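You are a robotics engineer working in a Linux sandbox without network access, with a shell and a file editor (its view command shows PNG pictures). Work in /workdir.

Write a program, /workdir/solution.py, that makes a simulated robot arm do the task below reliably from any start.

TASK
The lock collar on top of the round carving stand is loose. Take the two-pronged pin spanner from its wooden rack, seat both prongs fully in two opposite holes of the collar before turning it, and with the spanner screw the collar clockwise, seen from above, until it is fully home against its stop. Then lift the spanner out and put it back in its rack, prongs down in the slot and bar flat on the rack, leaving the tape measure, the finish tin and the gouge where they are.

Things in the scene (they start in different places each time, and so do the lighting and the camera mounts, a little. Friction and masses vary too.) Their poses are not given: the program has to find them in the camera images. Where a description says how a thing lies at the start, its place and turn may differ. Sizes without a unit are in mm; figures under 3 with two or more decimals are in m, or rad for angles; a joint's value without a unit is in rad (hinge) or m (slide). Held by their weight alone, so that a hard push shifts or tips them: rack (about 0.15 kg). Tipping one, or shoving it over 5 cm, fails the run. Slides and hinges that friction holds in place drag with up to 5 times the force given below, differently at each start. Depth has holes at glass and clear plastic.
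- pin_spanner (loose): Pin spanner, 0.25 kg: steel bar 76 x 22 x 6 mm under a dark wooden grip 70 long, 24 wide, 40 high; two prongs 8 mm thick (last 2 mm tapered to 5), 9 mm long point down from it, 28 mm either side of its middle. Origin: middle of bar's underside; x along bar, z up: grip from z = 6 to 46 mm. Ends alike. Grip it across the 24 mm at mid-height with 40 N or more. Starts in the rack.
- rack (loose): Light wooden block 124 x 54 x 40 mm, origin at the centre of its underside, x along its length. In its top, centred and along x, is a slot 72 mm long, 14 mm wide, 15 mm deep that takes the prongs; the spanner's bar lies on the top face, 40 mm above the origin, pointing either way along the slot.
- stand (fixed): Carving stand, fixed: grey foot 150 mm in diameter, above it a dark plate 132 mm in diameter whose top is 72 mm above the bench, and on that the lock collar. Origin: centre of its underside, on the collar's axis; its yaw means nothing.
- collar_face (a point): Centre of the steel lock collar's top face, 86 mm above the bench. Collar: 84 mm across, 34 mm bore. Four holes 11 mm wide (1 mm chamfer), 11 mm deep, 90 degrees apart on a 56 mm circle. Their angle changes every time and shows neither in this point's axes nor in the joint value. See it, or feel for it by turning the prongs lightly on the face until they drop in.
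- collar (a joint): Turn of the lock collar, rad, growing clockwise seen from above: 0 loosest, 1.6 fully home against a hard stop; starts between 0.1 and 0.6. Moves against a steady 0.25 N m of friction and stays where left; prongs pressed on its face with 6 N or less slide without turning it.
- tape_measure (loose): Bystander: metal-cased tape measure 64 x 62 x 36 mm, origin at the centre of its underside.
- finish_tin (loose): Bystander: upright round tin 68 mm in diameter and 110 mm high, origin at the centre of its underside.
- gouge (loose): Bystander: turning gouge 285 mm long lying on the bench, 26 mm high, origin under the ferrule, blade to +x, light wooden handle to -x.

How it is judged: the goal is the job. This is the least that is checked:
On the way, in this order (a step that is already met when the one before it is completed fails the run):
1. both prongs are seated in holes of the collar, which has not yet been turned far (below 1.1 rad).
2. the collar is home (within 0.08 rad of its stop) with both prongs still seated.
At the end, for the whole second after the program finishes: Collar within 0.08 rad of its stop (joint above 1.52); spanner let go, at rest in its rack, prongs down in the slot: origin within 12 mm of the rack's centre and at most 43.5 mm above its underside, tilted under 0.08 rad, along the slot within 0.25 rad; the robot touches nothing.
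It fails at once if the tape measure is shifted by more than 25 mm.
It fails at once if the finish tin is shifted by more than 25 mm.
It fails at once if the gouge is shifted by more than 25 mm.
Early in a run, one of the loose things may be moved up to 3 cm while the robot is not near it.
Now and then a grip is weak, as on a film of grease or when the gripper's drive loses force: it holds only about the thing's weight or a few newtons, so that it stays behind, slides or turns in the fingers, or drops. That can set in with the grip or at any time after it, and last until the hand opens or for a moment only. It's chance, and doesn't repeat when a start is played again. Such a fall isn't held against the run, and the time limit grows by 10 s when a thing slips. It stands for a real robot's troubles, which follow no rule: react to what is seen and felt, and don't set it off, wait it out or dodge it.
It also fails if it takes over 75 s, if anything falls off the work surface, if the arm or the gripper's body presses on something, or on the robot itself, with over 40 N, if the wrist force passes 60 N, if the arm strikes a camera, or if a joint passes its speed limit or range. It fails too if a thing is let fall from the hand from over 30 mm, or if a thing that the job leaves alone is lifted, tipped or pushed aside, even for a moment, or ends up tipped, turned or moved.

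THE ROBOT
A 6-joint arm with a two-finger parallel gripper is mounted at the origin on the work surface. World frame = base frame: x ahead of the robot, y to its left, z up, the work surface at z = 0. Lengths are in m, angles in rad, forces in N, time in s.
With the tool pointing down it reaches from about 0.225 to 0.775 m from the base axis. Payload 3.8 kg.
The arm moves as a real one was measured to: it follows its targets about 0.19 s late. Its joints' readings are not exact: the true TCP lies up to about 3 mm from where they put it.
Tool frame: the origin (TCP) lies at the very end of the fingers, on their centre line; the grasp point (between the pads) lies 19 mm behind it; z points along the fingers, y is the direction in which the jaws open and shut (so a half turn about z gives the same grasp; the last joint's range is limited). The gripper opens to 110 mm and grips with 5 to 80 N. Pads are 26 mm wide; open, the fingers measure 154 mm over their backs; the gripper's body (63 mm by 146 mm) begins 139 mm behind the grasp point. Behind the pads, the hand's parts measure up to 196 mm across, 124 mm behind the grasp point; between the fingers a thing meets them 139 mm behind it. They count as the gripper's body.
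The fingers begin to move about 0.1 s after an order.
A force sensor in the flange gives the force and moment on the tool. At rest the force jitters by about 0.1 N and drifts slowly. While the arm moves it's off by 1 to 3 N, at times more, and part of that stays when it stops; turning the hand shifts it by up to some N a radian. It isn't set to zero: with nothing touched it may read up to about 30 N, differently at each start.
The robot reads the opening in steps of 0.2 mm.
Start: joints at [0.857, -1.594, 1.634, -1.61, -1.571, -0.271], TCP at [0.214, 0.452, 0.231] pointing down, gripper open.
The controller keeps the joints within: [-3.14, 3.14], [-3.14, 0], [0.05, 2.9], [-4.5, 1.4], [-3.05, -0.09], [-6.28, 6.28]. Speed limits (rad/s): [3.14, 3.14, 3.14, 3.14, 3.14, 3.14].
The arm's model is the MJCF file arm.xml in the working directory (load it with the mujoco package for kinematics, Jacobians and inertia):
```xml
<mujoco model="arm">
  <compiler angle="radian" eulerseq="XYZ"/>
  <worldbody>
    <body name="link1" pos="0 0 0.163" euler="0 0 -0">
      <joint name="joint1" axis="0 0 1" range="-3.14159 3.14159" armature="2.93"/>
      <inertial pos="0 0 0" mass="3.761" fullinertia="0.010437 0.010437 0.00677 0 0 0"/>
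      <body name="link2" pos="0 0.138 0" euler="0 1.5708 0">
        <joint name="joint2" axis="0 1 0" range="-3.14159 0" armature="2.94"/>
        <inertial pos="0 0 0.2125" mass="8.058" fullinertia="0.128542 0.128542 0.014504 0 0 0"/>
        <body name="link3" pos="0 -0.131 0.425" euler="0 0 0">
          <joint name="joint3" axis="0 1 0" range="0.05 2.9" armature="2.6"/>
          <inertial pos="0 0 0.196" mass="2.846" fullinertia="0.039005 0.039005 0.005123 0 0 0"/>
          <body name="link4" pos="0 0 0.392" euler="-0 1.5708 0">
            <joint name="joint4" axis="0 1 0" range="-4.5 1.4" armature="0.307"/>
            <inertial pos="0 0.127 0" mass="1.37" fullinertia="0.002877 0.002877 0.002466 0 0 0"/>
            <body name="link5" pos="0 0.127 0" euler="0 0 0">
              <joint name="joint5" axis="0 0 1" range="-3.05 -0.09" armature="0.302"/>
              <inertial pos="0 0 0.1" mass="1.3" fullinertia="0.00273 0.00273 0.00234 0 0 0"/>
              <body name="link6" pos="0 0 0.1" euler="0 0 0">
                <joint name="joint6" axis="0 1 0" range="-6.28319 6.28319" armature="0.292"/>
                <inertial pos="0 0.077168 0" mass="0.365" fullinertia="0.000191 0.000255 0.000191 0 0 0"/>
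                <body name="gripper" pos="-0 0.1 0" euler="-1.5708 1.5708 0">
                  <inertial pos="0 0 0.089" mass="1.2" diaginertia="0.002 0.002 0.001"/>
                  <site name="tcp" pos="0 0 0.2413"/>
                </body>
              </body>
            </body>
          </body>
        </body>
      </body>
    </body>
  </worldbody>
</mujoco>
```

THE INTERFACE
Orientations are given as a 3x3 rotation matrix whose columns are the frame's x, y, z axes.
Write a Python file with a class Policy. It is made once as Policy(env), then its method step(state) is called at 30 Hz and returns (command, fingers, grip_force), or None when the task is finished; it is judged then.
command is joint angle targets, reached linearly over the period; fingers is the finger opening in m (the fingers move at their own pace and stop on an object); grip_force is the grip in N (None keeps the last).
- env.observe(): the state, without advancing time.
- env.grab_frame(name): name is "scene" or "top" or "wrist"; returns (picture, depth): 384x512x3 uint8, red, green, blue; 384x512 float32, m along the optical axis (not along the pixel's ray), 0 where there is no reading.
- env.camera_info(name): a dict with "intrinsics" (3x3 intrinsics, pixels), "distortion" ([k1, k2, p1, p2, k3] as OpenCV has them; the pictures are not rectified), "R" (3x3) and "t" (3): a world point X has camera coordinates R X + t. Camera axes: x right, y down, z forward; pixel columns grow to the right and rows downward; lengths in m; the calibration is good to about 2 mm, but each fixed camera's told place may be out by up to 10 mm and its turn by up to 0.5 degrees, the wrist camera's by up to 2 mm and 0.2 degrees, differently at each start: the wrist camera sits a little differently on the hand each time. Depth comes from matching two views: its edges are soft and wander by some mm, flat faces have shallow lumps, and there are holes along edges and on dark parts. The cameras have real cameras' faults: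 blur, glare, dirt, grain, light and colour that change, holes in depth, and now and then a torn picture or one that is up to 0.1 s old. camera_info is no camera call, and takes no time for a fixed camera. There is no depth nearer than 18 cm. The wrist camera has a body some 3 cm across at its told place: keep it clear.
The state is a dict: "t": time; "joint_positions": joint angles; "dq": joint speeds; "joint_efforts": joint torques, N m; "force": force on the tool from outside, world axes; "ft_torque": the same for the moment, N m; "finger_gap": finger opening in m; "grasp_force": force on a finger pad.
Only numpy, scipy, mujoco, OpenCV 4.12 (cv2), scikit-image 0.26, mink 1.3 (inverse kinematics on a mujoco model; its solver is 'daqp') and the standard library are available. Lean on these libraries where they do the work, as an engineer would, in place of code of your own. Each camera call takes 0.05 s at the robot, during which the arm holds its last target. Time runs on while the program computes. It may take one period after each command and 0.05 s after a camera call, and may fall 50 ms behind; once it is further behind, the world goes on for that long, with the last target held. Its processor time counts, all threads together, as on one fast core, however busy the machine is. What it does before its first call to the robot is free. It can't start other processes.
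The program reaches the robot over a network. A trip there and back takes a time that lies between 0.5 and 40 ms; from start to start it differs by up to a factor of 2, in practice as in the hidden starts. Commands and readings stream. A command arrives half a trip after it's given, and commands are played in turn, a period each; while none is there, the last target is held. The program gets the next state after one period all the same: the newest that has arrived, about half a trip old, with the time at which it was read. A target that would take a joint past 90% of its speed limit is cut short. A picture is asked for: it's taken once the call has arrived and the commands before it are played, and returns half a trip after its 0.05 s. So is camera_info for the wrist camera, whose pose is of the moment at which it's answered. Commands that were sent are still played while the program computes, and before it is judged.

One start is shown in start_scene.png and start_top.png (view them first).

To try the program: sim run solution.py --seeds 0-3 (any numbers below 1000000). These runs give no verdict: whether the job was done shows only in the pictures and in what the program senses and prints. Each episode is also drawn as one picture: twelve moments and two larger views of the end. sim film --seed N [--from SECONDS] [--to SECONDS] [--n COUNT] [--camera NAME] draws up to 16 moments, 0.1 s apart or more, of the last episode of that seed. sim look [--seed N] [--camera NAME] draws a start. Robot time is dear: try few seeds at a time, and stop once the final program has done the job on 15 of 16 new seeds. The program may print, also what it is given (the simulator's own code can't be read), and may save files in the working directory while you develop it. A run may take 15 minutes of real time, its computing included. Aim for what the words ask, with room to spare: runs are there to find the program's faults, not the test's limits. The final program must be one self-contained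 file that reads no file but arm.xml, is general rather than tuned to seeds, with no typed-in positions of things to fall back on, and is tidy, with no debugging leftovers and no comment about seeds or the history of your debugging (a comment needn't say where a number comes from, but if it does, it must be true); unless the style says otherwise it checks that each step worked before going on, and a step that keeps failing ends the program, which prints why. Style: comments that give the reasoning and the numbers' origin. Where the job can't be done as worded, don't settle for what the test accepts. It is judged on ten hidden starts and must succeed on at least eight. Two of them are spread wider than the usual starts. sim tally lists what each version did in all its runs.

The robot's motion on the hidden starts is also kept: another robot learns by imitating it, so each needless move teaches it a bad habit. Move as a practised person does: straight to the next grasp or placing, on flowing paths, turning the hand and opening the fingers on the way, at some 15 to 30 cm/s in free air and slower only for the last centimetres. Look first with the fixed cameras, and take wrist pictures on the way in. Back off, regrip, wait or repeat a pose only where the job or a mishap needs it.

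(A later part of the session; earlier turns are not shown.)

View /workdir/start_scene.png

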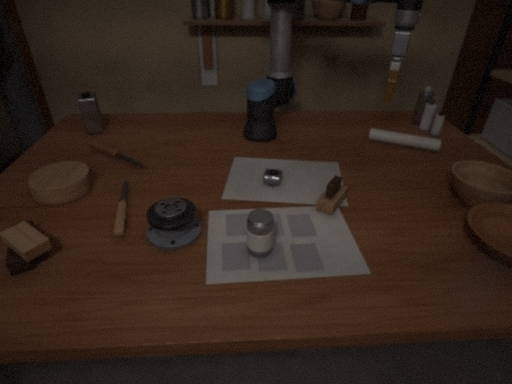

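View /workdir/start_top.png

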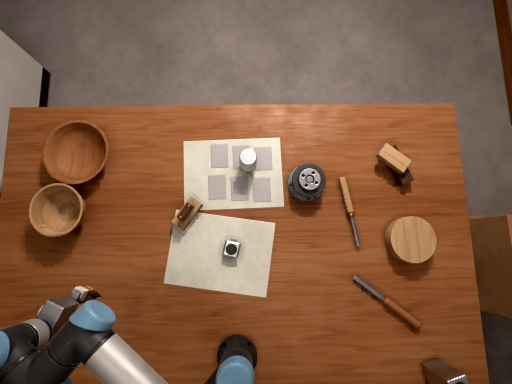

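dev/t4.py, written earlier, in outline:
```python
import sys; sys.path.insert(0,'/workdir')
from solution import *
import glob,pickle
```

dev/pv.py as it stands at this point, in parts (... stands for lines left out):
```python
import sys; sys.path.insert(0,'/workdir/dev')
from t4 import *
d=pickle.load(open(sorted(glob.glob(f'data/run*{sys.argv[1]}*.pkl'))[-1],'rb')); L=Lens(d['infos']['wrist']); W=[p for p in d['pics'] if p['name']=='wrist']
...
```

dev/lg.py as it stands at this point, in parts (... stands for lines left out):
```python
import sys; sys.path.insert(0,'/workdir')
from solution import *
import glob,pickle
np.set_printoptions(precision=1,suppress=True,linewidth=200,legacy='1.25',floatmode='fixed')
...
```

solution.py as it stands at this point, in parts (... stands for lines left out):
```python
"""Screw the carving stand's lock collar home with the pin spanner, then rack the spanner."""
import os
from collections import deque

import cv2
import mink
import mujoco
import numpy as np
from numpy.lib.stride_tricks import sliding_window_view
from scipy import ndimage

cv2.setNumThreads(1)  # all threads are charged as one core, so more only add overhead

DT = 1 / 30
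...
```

```bash
cd /workdir; cp solution.py dev/sol_v1.py; sed -i 's/^from solution import/from sol_v1 import/; s#sys.path.insert(0,./workdir.)#sys.path.insert(0,"/workdir/dev")#' dev/t4.py dev/lg.py; cat > solution.py <<'E'
"""Screw the carving stand's lock collar home with the pin spanner, then rack the spanner.

The top camera finds the rack and the stand to within a centimetre or two. Wrist pictures taken
on the way in refine that. The spanner in the fingers and its target are measured in the same
picture, so most of the camera's and the joints' errors cancel. Seating and the hard stop are
felt with the force sensor. A weak grip is renewed while the spanner stands in the rack or the
collar; a spanner that has fallen is picked up by its ends and stood in the rack again.

Units are m, rad, N and s. The "hand frame" is the tool frame turned over about x, so that z
points up the fingers and a hand that points down has a plain yaw. A hand pose is the TCP's
place followed by that frame's intrinsic Z-X-Y angles.
"""
from collections import deque

import cv2
import mink
import mujoco
import numpy as np
from numpy.lib.stride_tricks import sliding_window_view
from scipy import ndimage
from scipy.spatial import cKDTree
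from scipy.spatial.transform import Rotation

cv2.setNumThreads(1)  # all threads are charged as one core, so more of them only add overhead

DT = 1 / 30
X, Y, Z, YAW, ROLL, PITCH = range(6)
TWIST = 3  # index of the moment about the vertical in a wrench
UP = np.array([0, 0, 1.0, 0, 0, 0])
FLIP = np.diag([1.0, -1.0, -1.0])  # tool frame <-> hand frame

# Sizes from the task description.
RACK_TOP, RACK_SIZE = 0.040, (0.124, 0.054)
GRIP_TOP, GRIP_SIZE, BAR_LENGTH, PRONG = 0.046, (0.070, 0.024), 0.076, 0.009
PLATE_TOP, PLATE_RADIUS = 0.072, 0.066
FACE, COLLAR_RADIUS, BORE_RADIUS, HOLE_CIRCLE = 0.086, 0.042, 0.017, 0.028
HOLE_RADIUS = 0.0058  # a hole's edge shows on its chamfer, between 5.5 and 6.5 mm
TCP_ABOVE_BAR = 0.007  # puts the grasp point, 19 mm behind the TCP, at the grip's mid-height
MOST_DRAG = 5 * 0.25  # N m, the collar's friction at its worst
# The two brass rivets on top of the grip, as measured in wrist pictures.
RIVET_X, RIVET_RADIUS = 0.026, 0.004

CRUISE = 0.16  # TCP height in transit: the prongs, 16 mm lower, clear the 110 mm tin by 34 mm
SPEED, TURN_RATE = 0.26, 1.4  # top speeds in free air
OPEN, OPEN_WIDE = 0.058, 0.094  # 17 mm to spare beside the grip; 9 mm beyond the bar's ends
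GRIP_FORCE = 80.0  # the most there is: the collar's drag tries to prise the fingers apart
SEATED = 0.004  # prongs caught on a rim stand at least 6 mm proud, so this tells in from out
GOOD_EDGE = 0.2  # real holes and rivets score 0.3 to 0.7 on Patch.circle_score


class Regrip(Exception):
    """The hold is poor, but the spanner stands in the rack or the collar."""


class Lost(Exception):
    """The spanner is not where it should be."""


class Failure(Exception):
    """A step keeps failing: the program ends."""


# ------------------------------------------------------------------------------- geometry, motion

def wrap(angle, period):
    return (angle + period / 2) % period - period / 2


def turned(yaw=0.0, roll=0.0, pitch=0.0):
    return Rotation.from_euler("ZXY", [yaw, roll, pitch]).as_matrix()


def lattice(xs, ys, zs):
    return np.array(np.meshgrid(xs, ys, zs), float).reshape(3, -1).T


class Arm:
    """Kinematics of the hand frame."""

    def __init__(self):
        self.config = mink.Configuration(mujoco.MjModel.from_xml_path("arm.xml"))
        self.task = mink.FrameTask("tcp", "site", position_cost=1.0, orientation_cost=1.0)

    def forward(self, q):
        self.config.update(q)
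        tcp = self.config.get_transform_frame_to_world("tcp", "site")
        return tcp.translation().copy(), tcp.rotation().as_matrix() @ FLIP

    def inverse(self, pose, q):
        """Joint angles for a pose near that of q; two Newton steps suffice for one period's move."""
        self.config.update(q)
        turn = mink.SO3.from_matrix(turned(*pose[3:]) @ FLIP)
        self.task.set_target(mink.SE3.from_rotation_and_translation(turn, pose[:3]))
        for _ in range(2):
            self.config.integrate_inplace(mink.solve_ik(self.config, [self.task], 1.0, "daqp", 1e-6), 1.0)
        return self.config.q

    def reaches(self, start, end, q):
        """Whether the straight way between two poses keeps well inside the joints' ranges."""
        low, high = self.config.model.jnt_range.T
        for pose in np.linspace(start, end, 16):
            q = self.inverse(pose, q)
            if np.any(q < low + 0.3) or np.any(q > high - 0.3):
                return False
        return np.linalg.norm(self.forward(q)[0] - end[:3]) < 0.001


class Motion:
    """The commanded pose, as a sum of overlapping smooth strokes.

    Lift, carry, descent and the cameras' corrections are separate strokes. Each starts and ends
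    at rest, so one can be added at any moment without a jerk, and their overlap rounds corners.
    """

    def __init__(self, pose):
        self.pose = pose
        self.steps = np.zeros((0, 6))  # the change of pose in each coming period

    @property
    def goal(self):
        return self.pose + self.steps.sum(axis=0)

    @property
    def time_left(self):
        return len(self.steps) * DT

    @staticmethod
    def profile(change):
        """Each period's share of a stroke: top speed in the middle, soft ramps at both ends."""
        flat = max(np.linalg.norm(change[:3]) / SPEED, np.abs(change[3:]).max() / TURN_RATE)
        ramp = min(0.55, 0.25 + 1.2 * flat)
        shares = np.convolve(np.ones(int(flat / DT) + 1), np.hanning(round(ramp / DT) + 2)[1:-1])
        return shares / shares.sum()

    @classmethod
    def time_to_cover(cls, part, rise):
        """How long a vertical stroke takes over its first part."""
        return DT * np.searchsorted(np.cumsum(cls.profile(rise * UP)) * abs(rise), part)

    def add(self, change, delay=0.0):
        if np.abs(change).max() < 1e-6:
            return
        shares = self.profile(change)
        start = max(0, round(delay / DT))
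        end = start + len(shares)
        self.steps = np.pad(self.steps, ((0, max(0, end - len(self.steps))), (0, 0)))
        self.steps[start:end] += np.outer(shares, change)

    def steer(self, goal, delay=0.0):
        self.add(goal - self.goal, delay)

    def halt(self):
        self.steps = self.steps[:0]

    def advance(self):
        self.pose = self.pose + self.steps[:1].sum(axis=0)
        self.steps = self.steps[1:]


# ----------------------------------------------------------------------------------------- vision

class Lens:
    def __init__(self, info):
        self.matrix, self.distortion = info["intrinsics"], info["distortion"]
        pixels = np.dstack(np.meshgrid(np.arange(512.0), np.arange(384.0)))
        flat = cv2.undistortPoints(pixels.reshape(-1, 1, 2), self.matrix, self.distortion)
        self.rays = np.dstack([flat.reshape(384, 512, 2), np.ones((384, 512))])


class View:
    """A picture with its depth and the camera's pose, in the world or in the hand frame."""

    def __init__(self, lens, picture, depth, position, axes):
        self.lens, self.picture, self.depth = lens, picture, depth
        self.position, self.axes = position, axes
        self.clear = np.ones(depth.shape, np.uint8)  # 0 where the hand or its load is in the way

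    def moved(self, position, axes):
        """The same view in an outer frame; the two share their mask."""
        view = View(self.lens, self.picture, self.depth, position + axes @ self.position, axes @ self.axes)
        view.clear = self.clear
        return view

    def points(self, stride=1):
        depth = self.depth[::stride, ::stride]
        seen = (depth > 0) & (self.clear[::stride, ::stride] > 0)
        return (self.lens.rays[::stride, ::stride][seen] * depth[seen, None]) @ self.axes.T + self.position

    def hide(self, corners):
        pixels = cv2.projectPoints((corners - self.position) @ self.axes, np.zeros(3), np.zeros(3),
                                   self.lens.matrix, self.lens.distortion)[0]
        cv2.fillConvexPoly(self.clear, cv2.convexHull(np.round(pixels).astype(np.int32)), 0)

    def bench_height(self):
        z = self.points(6)[:, Z]
        z = z[np.abs(z) < 0.035]
        if len(z) < 50:
            return 0.0
        return np.median(z[np.abs(z - np.sort(z)[len(z) // 2]) < 0.006])


class Patch:
    """A square of a plane in a view, resampled so that shapes in that plane have their true size.

    u and v run along the first two of the axes; height is how far above the plane the surface
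    seen in each direction lies (NaN where nothing is known).
    """

    def __init__(self, view, centre, axes, reach, pixel):
        self.centre, self.axes, self.pixel = centre, axes, pixel
        self.mid = int(reach / pixel)
        size = 2 * self.mid + 1
        corner = centre - self.mid * pixel * (axes[:, X] + axes[:, Y])
        to_camera = view.axes.T @ np.column_stack([axes[:, :2] * pixel, corner - view.position])
        maps = cv2.initUndistortRectifyMap(view.lens.matrix, view.lens.distortion, np.linalg.inv(to_camera),
                                           np.eye(3), (size, size), cv2.CV_32FC1)
        self.picture = cv2.remap(view.picture, *maps, cv2.INTER_LINEAR)
        self.clear = cv2.remap(view.clear, *maps, cv2.INTER_NEAREST)
        depth = cv2.remap(view.depth, *maps, cv2.INTER_NEAREST)
        i = np.arange(size)
        plane_depth = to_camera[Z] @ [0, 0, 1] + to_camera[Z, 0] * i + to_camera[Z, 1] * i[:, None]
        height = (1 - depth / plane_depth) * ((view.position - centre) @ axes[:, Z])
        self.height = np.where((depth > 0) & (self.clear > 0), height, np.nan)

    def place(self, u, v):
        return self.centre + self.axes @ [u, v, 0]

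    def at(self, image, u, v):
        u, v = np.broadcast_arrays(np.atleast_1d(u), v)
        return ndimage.map_coordinates(image, [v / self.pixel + self.mid, u / self.pixel + self.mid], order=1)

    def evidence(self, within, beneath):
        """+1 where a surface lies in the plane, -1 where the camera sees past it, else 0."""
        return (np.abs(self.height) < within).astype(np.float32) - (self.height < -beneath)

    def edges(self, channel):
        """The gradient of log brightness, capped at length 1 so that neither lighting nor glare counts."""
        level = cv2.GaussianBlur(np.log(self.picture[..., channel].astype(np.float32) + 8), (0, 0), 1.0)
        gu, gv = (cv2.Sobel(level, -1, *order) / (8000 * self.pixel) for order in ((1, 0), (0, 1)))  # per mm
        weight = cv2.erode(self.clear, np.ones((5, 5), np.uint8)) / (np.hypot(gu, gv) + np.float32(0.15))
        return gu * weight, gv * weight

    def circle_score(self, edges, radius):
        """For each centre, the mean outward edge on a circle: 1 for a dark disc, -1 for a bright one."""
        n = int(radius / self.pixel) + 3
        v, u = np.mgrid[-n:n + 1, -n:n + 1]
        r = np.hypot(u, v) + 1e-6
        band = np.exp(-0.5 * (r - radius / self.pixel) ** 2)
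        return sum(cv2.matchTemplate(np.pad(edge, n), (band * d / r / band.sum()).astype(np.float32), cv2.TM_CCORR)
                   for edge, d in zip(edges, (u, v)))


def maximise(score, spans, counts):
    """Coarse-to-fine grid search of score(u, v, angle) around zero."""
    best, spans = np.zeros(3), np.array(spans)
    for _ in range(3):
        grid = np.meshgrid(*(b + np.linspace(-s, s, n) for b, s, n in zip(best, spans, counts)))
        i = score(*grid).argmax()
        best = np.array([g.flat[i] for g in grid])
        spans, counts = 2 * spans / (np.array(counts) - 1), (7, 7, 7)
    return best


def plateau(scores, tolerance):
    """The middle of the best scores: holes along depth edges leave a flat top, not a peak."""
    return np.array(ndimage.center_of_mass(np.maximum(scores - (scores.max() - tolerance), 0)))


def fit_rectangle(patch, evidence, size, shift, angles):
    """Centre, angle and mean evidence of the rectangle of known size that covers the most evidence."""
    box = tuple(2 * round((s / patch.pixel - 1) / 2) + 1 for s in size)
    n, m = int(shift / patch.pixel), patch.mid
    scores = []
    for angle in angles:
        aligned = cv2.warpAffine(evidence, cv2.getRotationMatrix2D((m, m), np.degrees(angle), 1), evidence.shape)
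        scores.append(cv2.blur(aligned, box, borderType=cv2.BORDER_CONSTANT)[m - n:m + n + 1, m - n:m + n + 1])
    k, row, column = plateau(np.array(scores), 0.006)
    angle = np.interp(k, np.arange(len(angles)), angles)
    u, v, _ = turned(angle) @ [column - n, row - n, 0] * patch.pixel
    return patch.place(u, v), angle, np.max(scores)


def find_rivets(view, centre, axes, shift, turn):
    """Middle and angle of the two rivets near a guess of the grip's top, and the fainter one's score."""
    patch = Patch(view, centre, axes, RIVET_X + 2 * RIVET_RADIUS + shift, 0.0005)
    bright = -patch.circle_score(patch.edges(0), RIVET_RADIUS)  # brass stands out most in red

    def pair(u, v, angle):
        du, dv = RIVET_X * np.cos(angle), RIVET_X * np.sin(angle)
        return patch.at(bright, u + du, v + dv), patch.at(bright, u - du, v - dv)

    n = 2 * round(shift / 0.001) + 1
    u, v, angle = maximise(lambda *guess: sum(pair(*guess)), (shift, shift, turn), (n, n, 7))
    return patch.place(u, v), angle, np.min(pair(u, v, angle))


def find_standing_spanner(view, place, yaw, turn=0.5):
    """Origin and yaw of the spanner standing at the height of place, or None.

    The 6 cm searched allow for the fixed camera's error and for the rack having been moved.
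    """
    top = np.array([0, 0, GRIP_TOP])
    patch = Patch(view, place + top, turned(yaw), 0.105, 0.0015)
    centre, angle, filled = fit_rectangle(patch, patch.evidence(0.006, 0.008), GRIP_SIZE, 0.06,
                                          np.arange(-turn, turn + 0.01, 0.05))
    fine, rest, score = find_rivets(view, centre, turned(yaw + angle), 0.005, 0.1)
    if filled > 0.4 and score > GOOD_EDGE:
        return fine - top, yaw + angle + rest
    return (centre - top, yaw + angle) if filled > 0.7 else None  # blur or glare may hide a rivet


def find_rack(view, place, yaw):
    """Centre of the rack's top, its yaw and the share of it seen. The 15 mm slot counts as unknown."""
    patch = Patch(view, place, turned(yaw), 0.115, 0.0012)
    centre, angle, filled = fit_rectangle(patch, patch.evidence(0.005, 0.019), RACK_SIZE, 0.04,
                                          np.arange(-0.25, 0.26, 0.025))
    return centre, yaw + angle, filled


def find_collar(view, centre, shift, slack):
    """Centre of the collar's face, the holes' angle and the number of holes in view; or None.

    The plate's outline in depth gives the centre to within slack. The collar's rim, its bore and
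    the holes in the picture give the rest. The number is 0 if the holes could not be made out.
    """
    step = np.array([0, 0, FACE - PLATE_TOP])
    patch = Patch(view, centre - step, np.eye(3), PLATE_RADIUS + shift, 0.0015)
    r = round(PLATE_RADIUS / patch.pixel)
    disc = (np.hypot(*np.mgrid[-r:r + 1, -r:r + 1]) <= r).astype(np.float32)
    scores = cv2.matchTemplate(patch.evidence(0.025, 0.025), disc / disc.sum(), cv2.TM_CCORR)
    if scores.max() < 0.12:
        return None
    v, u = (plateau(scores, 0.004) + r - patch.mid) * patch.pixel
    centre = patch.place(u, v) + step

    patch = Patch(view, centre, np.eye(3), COLLAR_RADIUS + slack + 0.003, 0.0006)
    edges = patch.edges(1)
    rims = patch.circle_score(edges, BORE_RADIUS) - 2 * patch.circle_score(edges, COLLAR_RADIUS)
    dark = patch.circle_score(edges, HOLE_RADIUS)

    def over_holes(image, u, v, angle):
        return sum(patch.at(image, u + HOLE_CIRCLE * np.cos(angle + a), v + HOLE_CIRCLE * np.sin(angle + a))
                   for a in np.arange(4) * np.pi / 2)

    u, v, angle = maximise(lambda u, v, a: patch.at(rims, u, v) + over_holes(dark, u, v, a),
                           (slack, slack, np.pi / 4), (7, 7, 33))
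    across = round(2 * HOLE_RADIUS / patch.pixel)
    count = over_holes(cv2.blur(patch.clear.astype(np.float32), (across, across)), u, v, angle)[0]
    if count < 0.6 or over_holes(dark, u, v, angle)[0] < GOOD_EDGE * count:
        return centre, angle, 0.0
    return patch.place(u, v), angle, count


def find_held_spanner(view, lean, twist):
    """From a view in the hand frame: the middle of the grip's top, the lean, and the rivets' score.

    The pads fix all but the slide between them and the turn about the jaws' axis, so the top is
    a line in the x-z profile of the depth. Lean is the hand's pitch that stands the spanner up.
    """
    length, width = GRIP_SIZE[::-1] if twist else GRIP_SIZE
    points = view.points(2)
    points = points[(np.abs(points[:, Y]) < width / 3) & (np.linalg.norm(points, axis=1) < 0.07)]
    if len(points) < 80:
        return None
    x, z = points[:, X], points[:, Z]
    face = np.zeros(len(points), bool)
    for angle in lean + np.arange(-0.6, 0.61, 0.04):
        levels = z * np.cos(angle) - x * np.sin(angle)
        counts, limits = np.histogram(levels, 140, (-0.07, 0.07))
        near = np.abs(levels - limits[np.convolve(counts, [1, 1], "valid").argmax() + 1]) < 0.0015
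        if near.sum() > face.sum():
            face = near
    if face.sum() < 60:
        return None
    slope, level = np.polyfit(x[face], z[face], 1)
    lean = np.arctan(slope)
    middle = np.percentile(x[face], 2) + 0.47 * length * np.cos(lean)  # the end by the camera always shows
    top = np.array([middle, 0, level + slope * middle])
    fine, _, score = find_rivets(view, top, turned(pitch=-lean) @ turned(twist), 0.007, 0.03)
    return (fine if score > GOOD_EDGE else top), lean, score


def flat_faces(view, near):
    """Centre, axes, length and width of each raised rectangular face that looks up, nearest first."""
    points = view.points(2)
    distance = np.linalg.norm(points[:, :2] - near[:2], axis=1)
    order = np.argsort(distance)
    points = points[order[(distance[order] < 0.25) & (np.abs(points[order, Z] - 0.085) < 0.07)]]
    if not len(points):
        return
    tree, tried = cKDTree(points), np.zeros(len(points), bool)
    for i, seed in enumerate(points):
        if tried[i]:
            continue
        members = np.array(tree.query_ball_point(seed, 0.009))
        tried[members] = True
        for radius in (0.02, 0.045, 0.045):  # grow the plane, which fixes its tilt
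            if len(members) < 20:
                break
            centre = points[members].mean(axis=0)
            normal = np.linalg.eigh(np.cov(points[members].T))[1][:, 0]
            members = np.array(tree.query_ball_point(centre, radius), int)
            members = members[np.abs((points[members] - centre) @ normal) < 0.002]
        if len(members) < 100 or abs(normal[Z]) < 0.55:
            continue
        tried[members] = True
        axes = Rotation.align_vectors([normal * np.sign(normal[Z])], [[0, 0, 1]])[0].as_matrix()
        patch = Patch(view, centre, axes, 0.09, 0.001)
        mask = (np.abs(patch.height) < 0.003).astype(np.uint8)
        for operation, size in ((cv2.MORPH_CLOSE, 5), (cv2.MORPH_OPEN, 9)):  # fill holes, drop slivers
            mask = cv2.morphologyEx(mask, operation, cv2.getStructuringElement(cv2.MORPH_ELLIPSE, (size, size)))
        for outline in cv2.findContours(mask, cv2.RETR_EXTERNAL, cv2.CHAIN_APPROX_SIMPLE)[0]:
            middle, sides, degrees = cv2.minAreaRect(outline)
            if cv2.contourArea(outline) > 0.75 * sides[0] * sides[1]:
                along = turned(np.radians(degrees + 90 * (sides[1] > sides[0])))
                yield (patch.place(*(np.array(middle) - patch.mid) * patch.pixel), axes @ along,
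                       max(sides) * patch.pixel, min(sides) * patch.pixel)


def find_fallen_spanner(view, near):
    """Origin and axes of the spanner, from whichever of its long faces looks up; or None."""
    for centre, axes, length, width in flat_faces(view, near):
        rack_or_tape = axes[Z, Z] > 0.995 and 0.032 < centre[Z] < 0.044  # partly hidden, these can pass for it
        if rack_or_tape or not 0.063 < length < 0.084:
            continue
        patch = Patch(view, centre, axes, 0.045, 0.001)
        height = cv2.blur(np.nan_to_num(patch.height, nan=-0.02).clip(-0.02, 0.01), (3, 3))

        def prongs(v):
            """How much higher it is where the prongs would be than between them."""
            return (patch.at(height, np.array([-HOLE_CIRCLE, HOLE_CIRCLE]), v).mean()
                    - patch.at(height, np.array([-0.012, 0.0, 0.012]), v).mean())

        if 0.038 < width < 0.054:  # a side, 46 mm from the bar's underside to the grip's top
            red, _, blue = np.moveaxis(patch.picture.astype(float) + 4, 2, 0)
            strip = np.linspace(-0.025, 0.025, 21)
            # The bar's edge has the prongs beyond it and is less red than the wood.
            votes = [prongs(side * 0.027) / 0.008 - patch.at(np.log(red / blue), strip, side * 0.020).mean() / 0.3
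                     for side in (-1, 1)]
            if abs(votes[0] - votes[1]) > 0.4:
                axes = axes @ turned(roll=np.pi / 2 * np.sign(votes[1] - votes[0]))
                return centre - axes @ [0, 0, GRIP_TOP / 2] - patch.axes[:, Z] * GRIP_SIZE[1] / 2, axes
        elif 0.017 < width < 0.030:
            if find_rivets(view, centre, axes, 0.005, 0.1)[2] > 1.5 * GOOD_EDGE and prongs(0.0) < 0.002:
                return centre - axes @ [0, 0, GRIP_TOP], axes
            if centre[Z] > 0.035:  # no rivets, and too high for the gouge's handle: the bar's underside
                return centre, axes @ FLIP
    return None


class Bench:
    """A height map of the work surface from a fixed camera (-1 where nothing was seen)."""

    CELL, SHAPE = 0.004, (260, 450)  # a cell is about one pixel of the top camera
    HALF, SLACK = 22, 6  # cells: half a template's side; how far it is slid about a blob's middle

    def __init__(self, view):
        self.corner = np.array([-0.1, -0.9])
        points = view.points()
        points = points[self.cells(points)[1] & (points[:, Z] > -0.05)]
        # The camera's told pose is off by a centimetre or two, so heights are taken from the bench it sees.
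        self.plane = np.zeros(3)
        terms = np.column_stack([points[:, :2], np.ones(len(points))])
        for tolerance in (0.04, 0.015, 0.008):
            near = np.flatnonzero(np.abs(points[:, Z] - terms @ self.plane) < tolerance)[::7]
            self.plane = np.linalg.lstsq(terms[near], points[near, Z], rcond=None)[0]
        points[:, Z] -= terms @ self.plane
        self.map = np.full(self.SHAPE, -1.0, np.float32)
        self.enter(points)

    def cells(self, points):
        cells = np.floor((points[:, :2] - self.corner) / self.CELL).astype(int)
        inside = np.all((cells >= 0) & (cells < self.SHAPE), axis=1)
        return tuple(np.clip(cells, 0, np.subtract(self.SHAPE, 1)).T), inside

    def enter(self, points):
        cells = self.cells(points)[0]
        self.map[cells] = -1
        np.maximum.at(self.map, cells, points[:, Z].astype(np.float32))

    @classmethod
    def templates(cls):
        """Heights and masks, one column each: the stand, then the rack with its spanner at each yaw."""
        x, y = np.mgrid[-cls.HALF:cls.HALF + 1, -cls.HALF:cls.HALF + 1] * cls.CELL
        r = np.hypot(x, y)
        heights = [np.select([r < COLLAR_RADIUS, r < PLATE_RADIUS], [FACE, PLATE_TOP])]
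        masks = [r < PLATE_RADIUS + 0.02]  # with a margin of bare bench, so that bigger things do not match
        yaws = np.arange(24) * np.pi / 24
        for yaw in yaws:
            u, v = 2 * abs(x * np.cos(yaw) + y * np.sin(yaw)), 2 * abs(y * np.cos(yaw) - x * np.sin(yaw))
            heights.append(np.select([(u < size[0]) & (v < size[1]) for size in (GRIP_SIZE, RACK_SIZE)],
                                     [RACK_TOP + GRIP_TOP, RACK_TOP]))
            masks.append((u < RACK_SIZE[0] + 0.03) & (v < RACK_SIZE[1] + 0.03))
        heights = [cv2.GaussianBlur(h, (0, 0), 1.2).ravel() for h in heights]  # depth edges are soft
        return np.array(heights, np.float32).T, np.array([m.ravel() for m in masks], np.float32).T, yaws

    def blobs(self):
        """The cell at the middle of each raised thing within the arm's reach."""
        margin = self.HALF + self.SLACK
        for level in (0.025, 0.06):  # the rack's block; its spanner alone, should the block touch something
            raised = cv2.morphologyEx((self.map > level).astype(np.uint8), cv2.MORPH_CLOSE, np.ones((3, 3)))
            _, _, stats, middles = cv2.connectedComponentsWithStats(raised)
            for area, cell in zip(stats[1:, cv2.CC_STAT_AREA], middles[1:, ::-1].round().astype(int)):
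                inside = np.all(cell >= margin) and np.all(cell + margin < self.SHAPE)
                if inside and 30 < area < 2500 and 0.2 < np.linalg.norm(self.corner + self.CELL * cell) < 0.82:
                    yield cell

    def locate(self, templates):
        """The best matches for the stand and for the rack: (rms height error, x, y, yaw) each."""
        heights, masks, yaws = templates
        stand, rack, side, margin = [], [], 2 * self.HALF + 1, self.HALF + self.SLACK
        for i, j in self.blobs():
            crop = self.map[i - margin:i + margin + 1, j - margin:j + margin + 1]
            windows = sliding_window_view(crop, (side, side)).reshape(-1, side * side)
            seen, h = (windows > -0.5).astype(np.float32), np.clip(windows, 0, 0.15)
            count = seen @ masks
            squares = (h * h) @ masks - 2 * h @ (masks * heights) + seen @ (masks * heights ** 2)
            errors = np.where(count > 0.4 * masks.sum(axis=0), np.sqrt(np.abs(squares) / (count + 1)), 1)
            for matches, error in ((stand, errors[:, :1]), (rack, errors[:, 1:])):
                window, k = np.unravel_index(error.argmin(), error.shape)
                cell = np.array(divmod(window, 2 * self.SLACK + 1)) + [i, j] - self.SLACK + 0.5
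                matches.append((error.min(), *(self.corner + self.CELL * cell), yaws[k]))
        return min(stand, default=(1, 0, 0, 0)), min(rack, default=(1, 0, 0, 0))

    def clearance(self, pose, outline):
        """Least height of the hand's outline over the map: it holds for a straight descent to pose too."""
        points = pose[:3] + outline @ turned(*pose[3:]).T
        return np.min(points[:, Z] - np.maximum(self.map[self.cells(points)[0]], 0))


def hand_outline():
    """Points on the wide-open hand, in the hand frame; those on its body have 1 cm to spare."""
    parts = []
    for z in np.arange(0, 0.125, 0.006):
        back = OPEN_WIDE / 2 + np.linspace(0, min(0.012 + 0.25 * z, 0.043), 4)  # the fingers taper
        parts.append(lattice(np.linspace(-0.013, 0.013, 5), np.r_[back, -back], [z]))
    parts.append(lattice(np.linspace(-0.042, 0.042, 4), np.linspace(-0.108, 0.108, 12), np.arange(0.13, 0.26, 0.02)))
    parts.append(lattice([-0.1], [-0.045, -0.02, 0.005], [0.195, 0.22, 0.245]))  # the camera
    parts.append(lattice([-0.06, 0.06], np.linspace(-0.06, 0.06, 5), np.arange(0.26, 0.41, 0.03)))  # the wrist
    return np.vstack(parts)


# ---------------------------------------------------------------------------------------- the job

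class Policy:
    """The job is one generator, which yields a command each period."""

    def __init__(self, env):
        self.env, self.arm = env, Arm()
        self.templates, self.outline = Bench.templates(), hand_outline()
        self.history = deque(maxlen=12)
        self.note(env.observe())
        self.q, self.fingers = self.state["joint_positions"], self.state["finger_gap"]
        position, axes = self.arm.forward(self.q)
        self.motion = Motion(np.array([*position, np.arctan2(axes[Y, X], axes[X, X]), 0, 0]))

        # What the cameras have found; survey() fills these in.
        self.bench = self.lens = self.mount = self.rack = self.rack_yaw = self.collar = self.holes = None
        self.surveyed_collar = None  # where the stand is on the map of the bench
        self.rest = None  # origin and yaw of the spanner where it last stood; None while it is lost
        self.calibrated = False
        # The hold: the spanner's origin in the hand frame, its lean, and its yaw (a quarter turn
        # when held by the ends). Shaken: the grip has been weak since these were last seen.
        self.offset, self.lean, self.twist = np.zeros(3), 0.0, 0.0
        self.holding = self.shaken = False
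        self.zero = np.zeros(4)  # what the force sensor reads with nothing touched
        self.progress, self.home = 0.0, False
        self.script = self.job()

    def step(self, state):
        self.note(state)
        try:
            return next(self.script, None)
        except Failure as failure:
            self.say(f"giving up: {failure}")
            return None

    def job(self):
        self.survey()
        for _ in range(8):
            try:
                if self.rest is None:
                    yield from self.recover()
                if not (self.home and self.is_racked()):
                    yield from self.pick()
                    if not self.home:
                        yield from self.seat()
                        yield from self.tighten()
                    yield from self.put_back()
                self.say("done: the collar is home and the spanner is in its rack")
                return
            except Regrip as reason:
                self.say(f"{reason}; taking a new hold")
            except Lost as reason:
                self.say(f"{reason}; looking for it")
                self.rest = None
            self.motion.halt()
            yield from self.release()
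        raise Failure("the spanner keeps getting away")

    def say(self, text):
        print(f"{self.state['t']:5.1f} s: {text}")

    # ------------------------------------------------------------------ sensing

    def note(self, state):
        self.state = state
        if not self.history or state["t"] > self.history[-1]["t"]:
            self.history.append(state)

    def actual(self):
        """The pose that the joints report; it trails the commanded one by some 0.2 s."""
        position, axes = self.arm.forward(self.state["joint_positions"])
        commanded = self.motion.pose[3:]
        return np.r_[position, commanded + wrap(Rotation.from_matrix(axes).as_euler("ZXY") - commanded, 2 * np.pi)]

    def load(self, count=1):
        """Force, and moment about the vertical, beyond the sensor's zero; a mean of the last readings."""
        return np.mean([[*s["force"], s["ft_torque"][Z]] for s in list(self.history)[-count:]], axis=0) - self.zero

    def is_weak(self):
        return self.state["grasp_force"] < 0.85 * GRIP_FORCE  # a sound grip reads 77 N or more

    def is_racked(self):
        place, yaw = self.rest  # the slot lets the spanner stand 4 mm and 0.11 rad off; the rest is for error
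        return np.linalg.norm(place - self.rack) < 0.009 and abs(wrap(yaw - self.rack_yaw, np.pi)) < 0.18

    def survey(self):
        info = self.env.camera_info("wrist")
        position, axes = self.arm.forward(self.state["joint_positions"])
        self.lens = Lens(info)
        self.mount = axes.T @ (-info["R"].T @ info["t"] - position), axes.T @ info["R"].T
        # From above, the true things match to 6-11 mm rms and all others to over 20 mm. The oblique
        # scene camera tells them apart less well, so it is only the fallback.
        for name in ("top", "top", "top", "scene", "scene"):
            info = self.env.camera_info(name)
            view = View(Lens(info), *self.env.grab_frame(name), -info["R"].T @ info["t"], info["R"].T)
            self.bench = Bench(view)
            stand, rack = self.bench.locate(self.templates)
            if stand[0] < 0.018 and rack[0] < 0.015:
                break
        else:
            raise Failure("the fixed cameras do not show both the stand and the spanner in its rack")
        self.rack, self.rack_yaw = np.array([*rack[1:3], RACK_TOP]), rack[3]
        self.rest = self.rack, self.rack_yaw
        self.collar, self.holes = np.array([*stand[1:3], FACE]), 0.0
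        view.position[Z] -= self.bench.plane @ [*stand[1:3], 1]
        found = find_collar(view, self.collar, 0.012, 0.005)
        if found:
            self.collar, self.holes, _ = found
        self.surveyed_collar = self.collar

    def look(self):
        """A wrist view in the world, with the hand masked out. Also measures the hold, if any."""
        in_hand = View(self.lens, *self.env.grab_frame("wrist"), *self.mount)
        self.note(self.env.observe())
        if self.holding:
            self.measure_hold(in_hand)
            axes = turned(pitch=-self.lean) @ turned(self.twist)
            in_hand.hide(self.offset + lattice([-0.039, 0.039], [-0.013, 0.013], [0, GRIP_TOP]) @ axes.T)
        for side in (-1, 1):  # each finger's outline, as drawn over wrist pictures: half width, thickness, z
            in_hand.hide(np.vstack([lattice([-x, x], side * (self.state["finger_gap"] / 2 + np.array([0, y])), [z])
                                    for x, y, z in ((0.014, 0.004, -0.002), (0.016, 0.028, 0.05),
                                                    (0.018, 0.045, 0.13))]))
        # The picture is taken as the call's 0.05 s begin, but may be up to 0.1 s older. While the hand
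        # descends, the bench's apparent height tells the age; what remains of it is calibration error.
        times = [s["t"] for s in self.history]
        joints = np.array([s["joint_positions"] for s in self.history])
        options = []
        for age in (0.0, 0.033, 0.067, 0.1):
            q = np.array([np.interp(times[-1] - 0.05 - age, times, joint) for joint in joints.T])
            view = in_hand.moved(*self.arm.forward(q))
            error = view.bench_height()
            view.position[Z] -= error
            options.append((abs(error) + 0.03 * age, view))
            if abs(error) < 0.005:
                break
        return min(options, key=lambda option: option[0])[1]

    def measure_hold(self, in_hand):
        found = find_held_spanner(in_hand, self.lean, self.twist)
        if not found:
            return
        top, lean, score = found
        # Lumps in the depth tilt the top by 0.01 rad along its length and by more across it.
        if abs(lean - self.lean) > (0.1 if self.twist else 0.025):
            self.lean = lean
        offset = top - turned(pitch=-self.lean) @ [0, 0, GRIP_TOP]
        if score > GOOD_EDGE or np.linalg.norm(offset - self.offset) > 0.004:  # depth alone is good to 3 mm
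            self.offset = offset
        self.shaken = False

    # ------------------------------------------------------------------- moving

    def tick(self):
        self.motion.advance()
        self.q = self.arm.inverse(self.motion.pose, self.q)
        yield self.q, self.fingers, GRIP_FORCE
        if self.holding:
            self.shaken |= self.is_weak()
            if self.state["finger_gap"] < (0.05 if self.twist else 0.012):
                raise Lost("the spanner has left the fingers")

    def pause(self, seconds):
        for _ in range(round(seconds / DT)):
            yield from self.tick()

    def finish(self):
        while self.motion.time_left:
            yield from self.tick()

    def hand_for(self, place, yaw):
        """The hand pose that stands the held spanner's origin at place, its bar along yaw."""
        angles = [yaw - self.twist, 0.0, self.lean]
        return np.r_[place - turned(*angles) @ self.offset, angles]

    def travel(self, goal):
        """Plan an arc to the cruising height over goal, rising first if the hand is low."""
        motion = self.motion
        over = goal.copy()
        over[Z] = max(CRUISE, goal[Z] + 0.035)
        rise, delay = over[Z] - motion.goal[Z], 0.0
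        if rise > 0.01:
            # Straight up for 33 mm: a spanner that stays behind is out of the fingers, 39 mm
            # deep in them, before they have gone a millimetre sideways.
            motion.add(rise * UP)
            delay = motion.time_to_cover(0.033, rise)
        motion.steer(over, delay)

    def vantage(self, place):
        """Stop where place lies 6 cm out on the camera's side, clear of the fingers in the picture."""
        pose = self.motion.goal
        pose[:3] = [*place[:2], CRUISE + 0.01] + turned(pose[YAW]) @ [0.06, 0, 0]
        self.travel(pose - 0.035 * UP)
        yield from self.finish()
        yield from self.pause(0.2)

    def approach(self, aim, refine, gate, early):
        """Follow the planned arc down towards aim(), which refine() corrects with a wrist picture.

        If early, a picture is taken as the arc ends, to take out the fixed camera's error. The
        deciding one is taken gate above the aim, where the hand goes straight down, so that the
        picture's age hardly matters. The descent only stops if that picture is poor or surprising.
        """
        motion = self.motion

        def is_ahead():
            pose = self.actual()
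            return (aim() - pose)[:3] @ turned(pose[YAW])[:, X] < 0.025  # else the fingers hide it

        while motion.time_left > 0.6 or (early and motion.time_left > 0.15 and not is_ahead()):
            yield from self.tick()
        if early:
            refine()
        for attempt in range(6):
            over = aim()
            over[Z] = max(motion.goal[Z], over[Z] + gate + 0.008)
            motion.steer(over)
            drop = over[Z] - aim()[Z]
            motion.add(-drop * UP, motion.time_left + 0.05 - motion.time_to_cover(drop - gate, drop))
            while motion.pose[Z] > aim()[Z] + gate and motion.time_left:
                yield from self.tick()
            before = aim()
            seen = refine()
            change = aim() - before
            # The rest of the descent takes 0.5 s: time enough to shift 9 mm before anything is near.
            if seen and np.linalg.norm(change[:3]) + HOLE_CIRCLE * np.linalg.norm(change[3:]) < 0.009:
                motion.steer(aim())
                return
            motion.halt()
            if not seen and attempt:
                yield from self.vantage(aim())
                refine()
        raise Failure("the wrist camera gives no steady fix on the target")

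    def comply(self, load):
        """Give way sideways, at 0.5 mm/s per N beyond the 1.5 N by which the sensor wanders."""
        push = np.linalg.norm(load[:2])
        if push > 1.5:
            self.motion.pose[:2] += 0.0005 * DT * load[:2] * (1 - 1.5 / push)

    def press(self, level, beyond=0.005):
        """End a descent by feel: until contact near the TCP height level, or until stuck above it.

        The arm is some 17 N/mm stiff and stops 0.1 s late, so the creep of 15 mm/s could meet a
        rim with 30 N, and the last 5 mm/s meet the seat with 10 N.
        """
        motion = self.motion
        self.zero += self.load(5)
        stuck = 0.0
        while True:
            load, z = self.load(), self.actual()[Z]
            high = z - level > PRONG + 0.003  # still fast here, and the sensor is off by up to 3 N
            touching = load[Z] > (6.0 if high else 3.5)
            if z < level - beyond or (touching and z < level + SEATED) or stuck > 1.5:
                break
            if touching or self.shaken:  # a spanner that has slid down would land early
                motion.steps[:, Z] = 0
            if touching:  # lean on it with about 14 N and let the chamfers lead the prongs in
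                motion.pose[Z] = z - 0.0008
                stuck += DT
            elif motion.time_left < 0.15:
                motion.pose[Z] -= DT * (0.015 if motion.pose[Z] > level + 0.0005 else 0.005)
            if high and not touching:
                self.zero += 0.25 * load
            else:
                self.comply(load)
            yield from self.tick()
        motion.halt()
        motion.pose[Z] = z - 0.0004  # leaves about 6 N

    def close(self, width):
        """Close on a thing of that width, slowly enough not to knock it."""
        while self.fingers > width - 0.024:
            self.fingers -= 0.006
            yield from self.tick()
        self.fingers = 0.0
        for _ in range(15):
            yield from self.tick()
            if not self.is_weak():
                break
        if not width - 0.005 < self.state["finger_gap"] < width + 0.007:  # the pads give 2 mm
            raise Lost("the fingers have not closed on the spanner")
        self.holding, self.shaken = True, False

    def release(self):
        self.holding = self.shaken = False
        self.fingers = OPEN_WIDE if self.twist else OPEN
        for _ in range(20):
            if self.state["finger_gap"] > self.fingers - 0.015:
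                break
            yield from self.tick()

    # -------------------------------------------------------------------- steps

    def pick(self):
        """Grip the spanner where it stands, in the rack or in the collar."""
        motion = self.motion
        place, yaw = self.rest
        self.rest = place, motion.pose[YAW] + wrap(yaw - motion.pose[YAW], np.pi)  # its ends are alike

        def aim():
            place, yaw = self.rest
            return np.r_[place, yaw, 0, 0] + TCP_ABOVE_BAR * UP

        def refine():
            view = self.look()
            found = find_standing_spanner(view, *self.rest)
            if found:
                self.rest = found
                if place[Z] < PLATE_TOP:  # note the slot for later: the spanner need not be centred in it
                    self.rack, self.rack_yaw, _ = find_rack(view, *found)
            return bool(found)

        self.fingers, self.twist = OPEN, 0.0
        away = aim() - motion.pose
        if np.linalg.norm(away[:2]) < 0.02 and away[Z] > -0.039:  # the fingers are still around it
            motion.add(max(away[Z], 0) * UP)  # any lower, and the grip is too near the camera for depth
            yield from self.finish()
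            if not (refine() or refine()):
                raise Lost("the spanner is not standing between the fingers")
            motion.steer(aim())
        else:
            self.travel(aim())
            yield from self.approach(aim, refine, 0.065, early=True)
        yield from self.finish()

        yield from self.close(GRIP_SIZE[1])
        if self.is_weak():
            raise Regrip("the grip is weak")
        self.offset, self.lean = np.array([0, 0, -TCP_ABOVE_BAR]), 0.0
        self.look()
        if not self.calibrated:
            # The bar's height is known while it lies on the rack. Shifting the camera's told place
            # to agree makes heights seen in the hand and heights read from the joints match.
            error = self.rest[0][Z] - self.actual()[Z] - self.offset[Z]
            self.mount[0][Z] += error
            self.offset[Z] += error
            self.calibrated = True
            # The fixed camera's error is much the same at the stand, unless the rack has been moved.
            if np.linalg.norm(self.rack - place) < 0.018:
                self.collar = self.collar + self.rack - place

    def lift(self, goal):
        """Plan the arc to goal and start on it; go back down if the grip fails on the way up."""
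        motion, start = self.motion, self.motion.pose.copy()
        self.travel(goal)
        while motion.time_left and np.linalg.norm((motion.pose - start)[:2]) < 0.002:
            if self.is_weak() and not self.twist:
                motion.halt()
                motion.pose = start + (self.actual()[Z] - start[Z]) * UP
                self.shaken = True
                yield from self.pause(0.2)
                yield from self.press(start[Z], beyond=-0.001)
                raise Regrip("the grip went weak on lifting")
            yield from self.tick()

    def stands_at(self, place):
        """Whether the held spanner is upright with its bar down at the height of place."""
        pose = self.actual()
        origin = pose[:3] + turned(*pose[3:]) @ self.offset
        return origin[Z] < place[Z] + SEATED + 0.001 * bool(self.twist) and abs(pose[PITCH] - self.lean) < 0.05

    def insert(self, target, refine, gate, early):
        """Carry the spanner to target(), a place and a yaw, and put its prongs all the way in."""
        def aim():
            return self.hand_for(*target()) + (PRONG + 0.002) * UP

        yield from self.lift(aim())
        for _ in range(4):
            yield from self.approach(aim, refine, gate, early)
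            yield from self.press(self.hand_for(*target())[Z])
            if self.shaken or not self.stands_at(target()[0]):
                self.look()  # it may have moved in the fingers
            if self.stands_at(target()[0]):
                self.rest = target()
                return
            self.say("the prongs did not go in; looking again")
            yield from self.vantage(target()[0])
            early = True
        raise Failure("the prongs do not go in")

    def seat(self):
        if self.rest[0][Z] > PLATE_TOP and self.stands_at(self.collar):  # only the hold was renewed
            yield from self.press(self.actual()[Z], beyond=0.002)
            return
        # The turn is 1.25 rad on average. Starting half of it anticlockwise of the rack's yaw
        # makes for the least turning of the hand, there and back.
        wanted = self.rack_yaw + wrap(self.motion.pose[YAW] - self.rack_yaw, np.pi) * 0 + 0.62
        wanted = self.motion.pose[YAW] + 0.62
        self.holes = wanted + wrap(self.holes - wanted, np.pi / 2)
        weight = 0.0

        def refine():
            nonlocal weight
            found = find_collar(self.look(), self.collar, 0.04, 0.003)
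            if not found:
                return False
            self.collar, angle, count = found
            if count:  # close up, the spanner hides most of the holes, so earlier views keep their say
                turn = wrap(angle - self.holes, np.pi / 2)
                weight = count + (weight if abs(turn) < 0.08 else 0)
                self.holes += turn * count / weight
            return count > 0

        yield from self.insert(lambda: (self.collar, self.holes), refine, 0.022, early=True)
        if np.linalg.norm(self.offset + [0, 0, TCP_ABOVE_BAR]) > 0.009 or abs(self.lean) > 0.1:
            raise Regrip("the spanner has slid in the fingers")

    def turn(self, rate):
        """One period of turning clockwise about the spanner's middle, bearing down with about 6 N."""
        pose, load = self.motion.pose, self.load()
        pivot = np.array([self.offset[X], 0, 0])  # the pads centre it in y, whatever the camera says
        pose[:3] += (turned(pose[YAW]) - turned(pose[YAW] - rate * DT)) @ pivot
        pose[YAW] -= rate * DT
        pose[Z] += 0.00008 * DT * (load[Z] - 6)
        self.comply(load)
        self.rest = self.collar, self.actual()[YAW]
        yield from self.tick()
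        if self.is_weak() or self.state["finger_gap"] > GRIP_SIZE[1] + 0.003:
            raise Regrip("the grip gave way on the turn")

    def tighten(self):
        """Turn until the moment climbs clear of the collar's steady drag, then take the strain off."""
        motion, start, earlier = self.motion, self.actual()[YAW], self.progress
        rate, angles, moments = 0.0, [], []

        def moment_between(low, high):
            chosen = [m for a, m in zip(angles, moments) if low < a < high]
            return np.median(chosen) if chosen else None

        while not self.home:
            # At least 1.0 rad is to go, so only after that can the stop come: slow down for it.
            wanted = 0.9 if earlier + start - motion.pose[YAW] < 0.95 else 0.33
            rate += np.clip(wanted - rate, -0.08, 0.15)
            yield from self.turn(rate)
            angle, moment = start - self.actual()[YAW], self.load(2)[TWIST]
            angles.append(angle)
            moments.append(moment)
            self.progress = earlier + angle
            if angle > 1.95:  # 1.5 rad at the most, plus the play of the prongs and the give of the pads
                raise Failure("the collar's stop does not come")
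            # The sensor's zero drifts by up to 0.5 N m a radian, so the drag to beat is that of a moment
            # ago. The first 0.3 rad take up the play; there, only the worst drag is a safe bound.
            drag = moment_between(max(0.25, angle - 0.16), angle - 0.04) if self.progress > 0.9 else None
            floor = MOST_DRAG + 0.5 * angle if drag is None else drag
            if moment < floor + 0.3:
                continue
            # Back off until the moment is nearly gone. The arm's lag adds 0.06 rad, which leaves the
            # prongs loose in the middle of their 0.11 rad of play, without turning the collar back.
            first = moment_between(0.25, 0.42)
            slack = 0.3 + (drag - first if drag is not None and first is not None else 0.0)
            peak, rate = moment, 0.0
            while moment > slack and start - motion.pose[YAW] > angle - 0.25:
                yield from self.turn(-0.5 if motion.pose[YAW] < self.actual()[YAW] else -0.25)
                moment = self.load()[TWIST]
                peak = max(peak, moment)
            # The lag also carries the hand a little on, and only a hard stop answers that with more.
            self.home = peak > floor + 0.45
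            if not self.home:
                start, earlier, angles, moments = self.actual()[YAW], self.progress, [], []
        self.say(f"the collar is home after {self.progress:.2f} rad of the hand, with {peak:.1f} N m")

    def put_back(self):
        """Stand the spanner in the rack, let go, and see that it stays there."""
        motion = self.motion
        yaw = motion.pose[YAW] + self.twist
        self.rack_yaw = yaw + wrap(self.rack_yaw - yaw, np.pi)
        if self.twist:  # the hand leans far out to one side of the rack: take a side that has room
            yaws = self.rack_yaw, self.rack_yaw - np.pi * np.sign(self.rack_yaw - yaw)
            self.rack_yaw = next((y for y in yaws if self.is_free(self.hand_for(self.rack, y))), None)
            if self.rack_yaw is None:
                raise Failure("there is no room beside the rack to stand the spanner up")
        trusted = not self.twist  # the joints' errors are only the same as at the pick in the same posture

        def refine():
            nonlocal trusted
            place, yaw, filled = find_rack(self.look(), self.rack, self.rack_yaw)
            # Past the spanner, only an end of the rack shows: the view at the pick was the better one.
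            if filled > 0.1 and (not trusted or np.linalg.norm(place - self.rack) > 0.003):
                self.rack, self.rack_yaw = place, yaw
            trusted = False
            return filled > 0.1

        yield from self.insert(lambda: (self.rack, self.rack_yaw), refine, 0.04, early=bool(self.twist))
        yield from self.release()
        motion.add(0.07 * UP)
        yield from self.finish()
        for _ in range(3):
            view = self.look()
            self.rack, self.rack_yaw, _ = find_rack(view, self.rack, self.rack_yaw)
            self.rest = find_standing_spanner(view, self.rack, self.rack_yaw)
            if self.rest and self.is_racked():
                return
        raise Lost("the spanner is not standing in the slot")

    # ----------------------------------------------------------- after a fall

    def recover(self):
        """Find the spanner, and unless it stands in the rack or the collar, stand it in the rack."""
        motion = self.motion
        near = motion.pose[:3].copy()  # the command leads the hand about as far as a dropped thing flies on
        # The map shows the scene as it began, the arm and the racked spanner included, with 1 cm of noise.
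        self.bench.corner += (self.collar - self.surveyed_collar)[:2]
        self.surveyed_collar = self.collar
        self.bench.map[(self.bench.map < 0.012) | (self.bench.map > CRUISE)] = 0
        rack = lattice(*[np.arange(-s / 2, s / 2, 0.002) for s in RACK_SIZE], [0])
        self.bench.enter(self.rack + rack @ turned(self.rack_yaw).T)
        for _ in range(3):
            fallen = yield from self.search(near)
            if self.rest:
                return
            pose = next(self.end_grasps(*fallen), None)
            if pose is None:
                raise Failure("the fingers cannot get at the fallen spanner")
            yield from self.pick_fallen(pose, *fallen)
            if self.can_stand_up(self.lean):
                yield from self.put_back()
                return
            near = yield from self.lay_down()
        raise Failure("the fallen spanner cannot be stood up")

    def search(self, near):
        """Look around near. Sets self.rest if the spanner stands, else returns its origin and axes."""
        motion = self.motion
        self.fingers = OPEN_WIDE
        motion.add(max(0.0, 0.14 - motion.pose[Z]) * UP)  # clear of the spanner, wherever that is
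        yield from self.finish()
        motion.steer(motion.pose * [1, 1, 1, 1, 0, 0])
        for u, v in ((0, 0), (0.09, 0), (-0.09, 0), (0, 0.12), (0, -0.12), (0.18, 0)):
            place = near + turned(motion.goal[YAW]) @ [u, v, 0]
            for _ in range(2):
                yield from self.vantage(place)
                view = self.look()
                for fixture in (self.rack, self.collar):
                    self.rest = find_standing_spanner(view, fixture, motion.pose[YAW], np.pi / 2)
                    if self.rest and fixture is self.rack:  # the fall may have knocked the rack
                        self.rack, self.rack_yaw, _ = find_rack(view, *self.rest)
                    if self.rest and (self.is_racked() or np.linalg.norm(self.rest[0] - self.collar) < 0.007):
                        return None
                self.rest, fallen = None, find_fallen_spanner(view, place)
                if not fallen:
                    break
                origin, axes = fallen
                points = view.points()
                other = np.abs((points - origin) @ axes - [0, 0, 0.018]) > [0.044, 0.018, 0.034]
                points = points[other.any(axis=1) & (points[:, Z] < 0.13)]
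                points[points[:, Z] < 0.006, Z] = 0
                self.bench.enter(points)
                if np.linalg.norm((origin - place)[:2]) < 0.06:  # else look again from closer by
                    return fallen
                place = origin
        raise Failure("the spanner is nowhere to be seen")

    @staticmethod
    def can_stand_up(lean):
        """Whether the hand stays well off the bench with the spanner upright, and its top in view."""
        return 0.5 < lean < 1.1

    @staticmethod
    def laying_pitch(lean):
        """The hand's pitch, nearest to upright, that lays the spanner on one of its sides."""
        return wrap(lean + np.pi / 2, np.pi)

    def is_free(self, pose):
        """Whether the open hand can go to pose and come straight down there without touching."""
        return self.bench.clearance(pose, self.outline) > 0.002 and self.arm.reaches(self.motion.pose, pose, self.q)

    def end_grasps(self, origin, axes):
        """Free hand poses with the pads on the grip's ends, best first.

        Standing a spanner up takes a quarter turn about the jaws' axis, best shared evenly between
        the hand's pitch here and at the rack. Failing that, any hold will do to move it into the open.
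        """
        options = []
        for twist in (-np.pi / 2, np.pi / 2):
            yaw, roll, tip = Rotation.from_matrix(axes @ turned(twist)).as_euler("ZXY")
            yaw = self.motion.pose[YAW] + wrap(yaw - self.motion.pose[YAW], 2 * np.pi)
            for pitch in np.arange(-0.95, 0.96, 0.19):
                lean = wrap(pitch - tip, 2 * np.pi)
                if self.can_stand_up(lean):
                    cost = abs(lean - np.pi / 4)
                elif abs(self.laying_pitch(lean)) < 0.9:
                    cost = 2 + abs(pitch) + abs(self.laying_pitch(lean)) + 0.2 * abs(yaw - self.motion.pose[YAW])
                else:
                    continue
                # Fingertips at or just past the grip's middle: any deeper, and they would pinch the bar.
                for depth in (0.008, 0.004, 0.0, -0.003):
                    tcp = origin + axes[:, Z] * GRIP_TOP / 2 - turned(yaw, roll, pitch)[:, Z] * depth
                    options.append((cost - 20 * depth, np.r_[tcp, yaw, roll, pitch]))
        return (pose for _, pose in sorted(options, key=lambda option: option[0]) if self.is_free(pose))

    def descend(self, pose, beyond):
        """Travel to pose without a picture, and do the last centimetre by feel."""
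        motion = self.motion
        self.travel(pose)
        motion.steer(pose + 0.012 * UP, motion.time_left - 0.15)
        yield from self.finish()
        yield from self.press(pose[Z], beyond)

    def pick_fallen(self, pose, origin, axes):
        self.twist = np.pi / 2
        yield from self.descend(pose, -0.001)
        if self.actual()[Z] > pose[Z] + 0.006:
            raise Lost("the fingers are blocked above the spanner")
        self.motion.pose[Z] = self.actual()[Z] + (0.001 if self.load()[Z] > 3.5 else -0.001)
        yield from self.close(GRIP_SIZE[0])
        if self.is_weak():
            raise Lost("the grip on the fallen spanner is weak")
        hand = turned(*pose[3:])
        self.offset = hand.T @ (origin - self.actual()[:3]) * [1, 0, 1]
        up = hand.T @ axes[:, Z]
        self.lean = np.arctan2(-up[X], up[Z])

    def lay_down(self):
        """Lay the spanner on its side at the nearest open place from which it can be stood up."""
        here, pitch = self.motion.pose.copy(), self.laying_pitch(self.lean)
        room = ndimage.distance_transform_edt(self.bench.map < 0.008) * Bench.CELL
        places = here[:3] * [1, 1, 0] + lattice(*[np.arange(-0.24, 0.25, 0.03)] * 2, [GRIP_SIZE[1] / 2])
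        reach = np.linalg.norm(places[:, :2], axis=1)
        places = places[(room[self.bench.cells(places)[0]] > 0.09) & (reach > 0.35) & (reach < 0.65)]
        for place in sorted(places, key=lambda place: np.linalg.norm(place - here[:3])):
            for yaw in here[YAW] + np.array([0, 0.8, -0.8, 1.6, -1.6]):
                hand = turned(yaw, 0, pitch)
                axes = hand @ turned(pitch=-self.lean) @ turned(self.twist)
                pose = np.r_[place - hand @ self.offset, yaw, 0, pitch]
                away = np.arctan2(-axes[Y, Z], -axes[X, Z])  # the next hold: leaning over the grip's top
                again = np.r_[place + axes[:, Z] * GRIP_TOP / 2, yaw + wrap(away - yaw, 2 * np.pi), 0, -np.pi / 4]
                if self.is_free(pose + 0.004 * UP) and self.is_free(again + 0.004 * UP):
                    yield from self.descend(pose, 0.005)
                    yield from self.release()
                    return place
        raise Failure("there is no open place to lay the spanner down")
E
sed -i '/wanted = self.rack_yaw + wrap(self.motion.pose\[YAW\] - self.rack_yaw/d' solution.py
cat > dev/t6.py <<'E'
import sys; sys.path.insert(0,'/workdir/dev'); sys.path.insert(0,'/workdir')
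import t4, solution as s, glob,pickle,time,numpy as np
d=pickle.load(open(glob.glob('data/run*219006_724.pkl')[0],'rb')); L=s.Lens(d['infos']['wrist']); W=[p for p in d['pics'] if p['name']=='wrist']
for k in (2,3,4,5,6):
    v,it=t4.view(d,W[k],L); v.position[2]-=v.bench_height()
    h=s.View(L,v.picture,v.depth,s.FLIP@it.position,s.FLIP@it.axes); t=time.time(); print(k,s.find_held_spanner(h,0,0),time.time()-t)
    v=s.View(L,v.picture,v.depth,v.position,v.axes); near=v.position*[1,1,0]
    if k>3:
        t=time.time()
        for f in s.flat_faces(v,near): print('  face',f[0],f[1][:,2],f[2:])
        print(time.time()-t, s.find_fallen_spanner(v,near))
E
OMP_NUM_THREADS=1 python dev/t6.py
```

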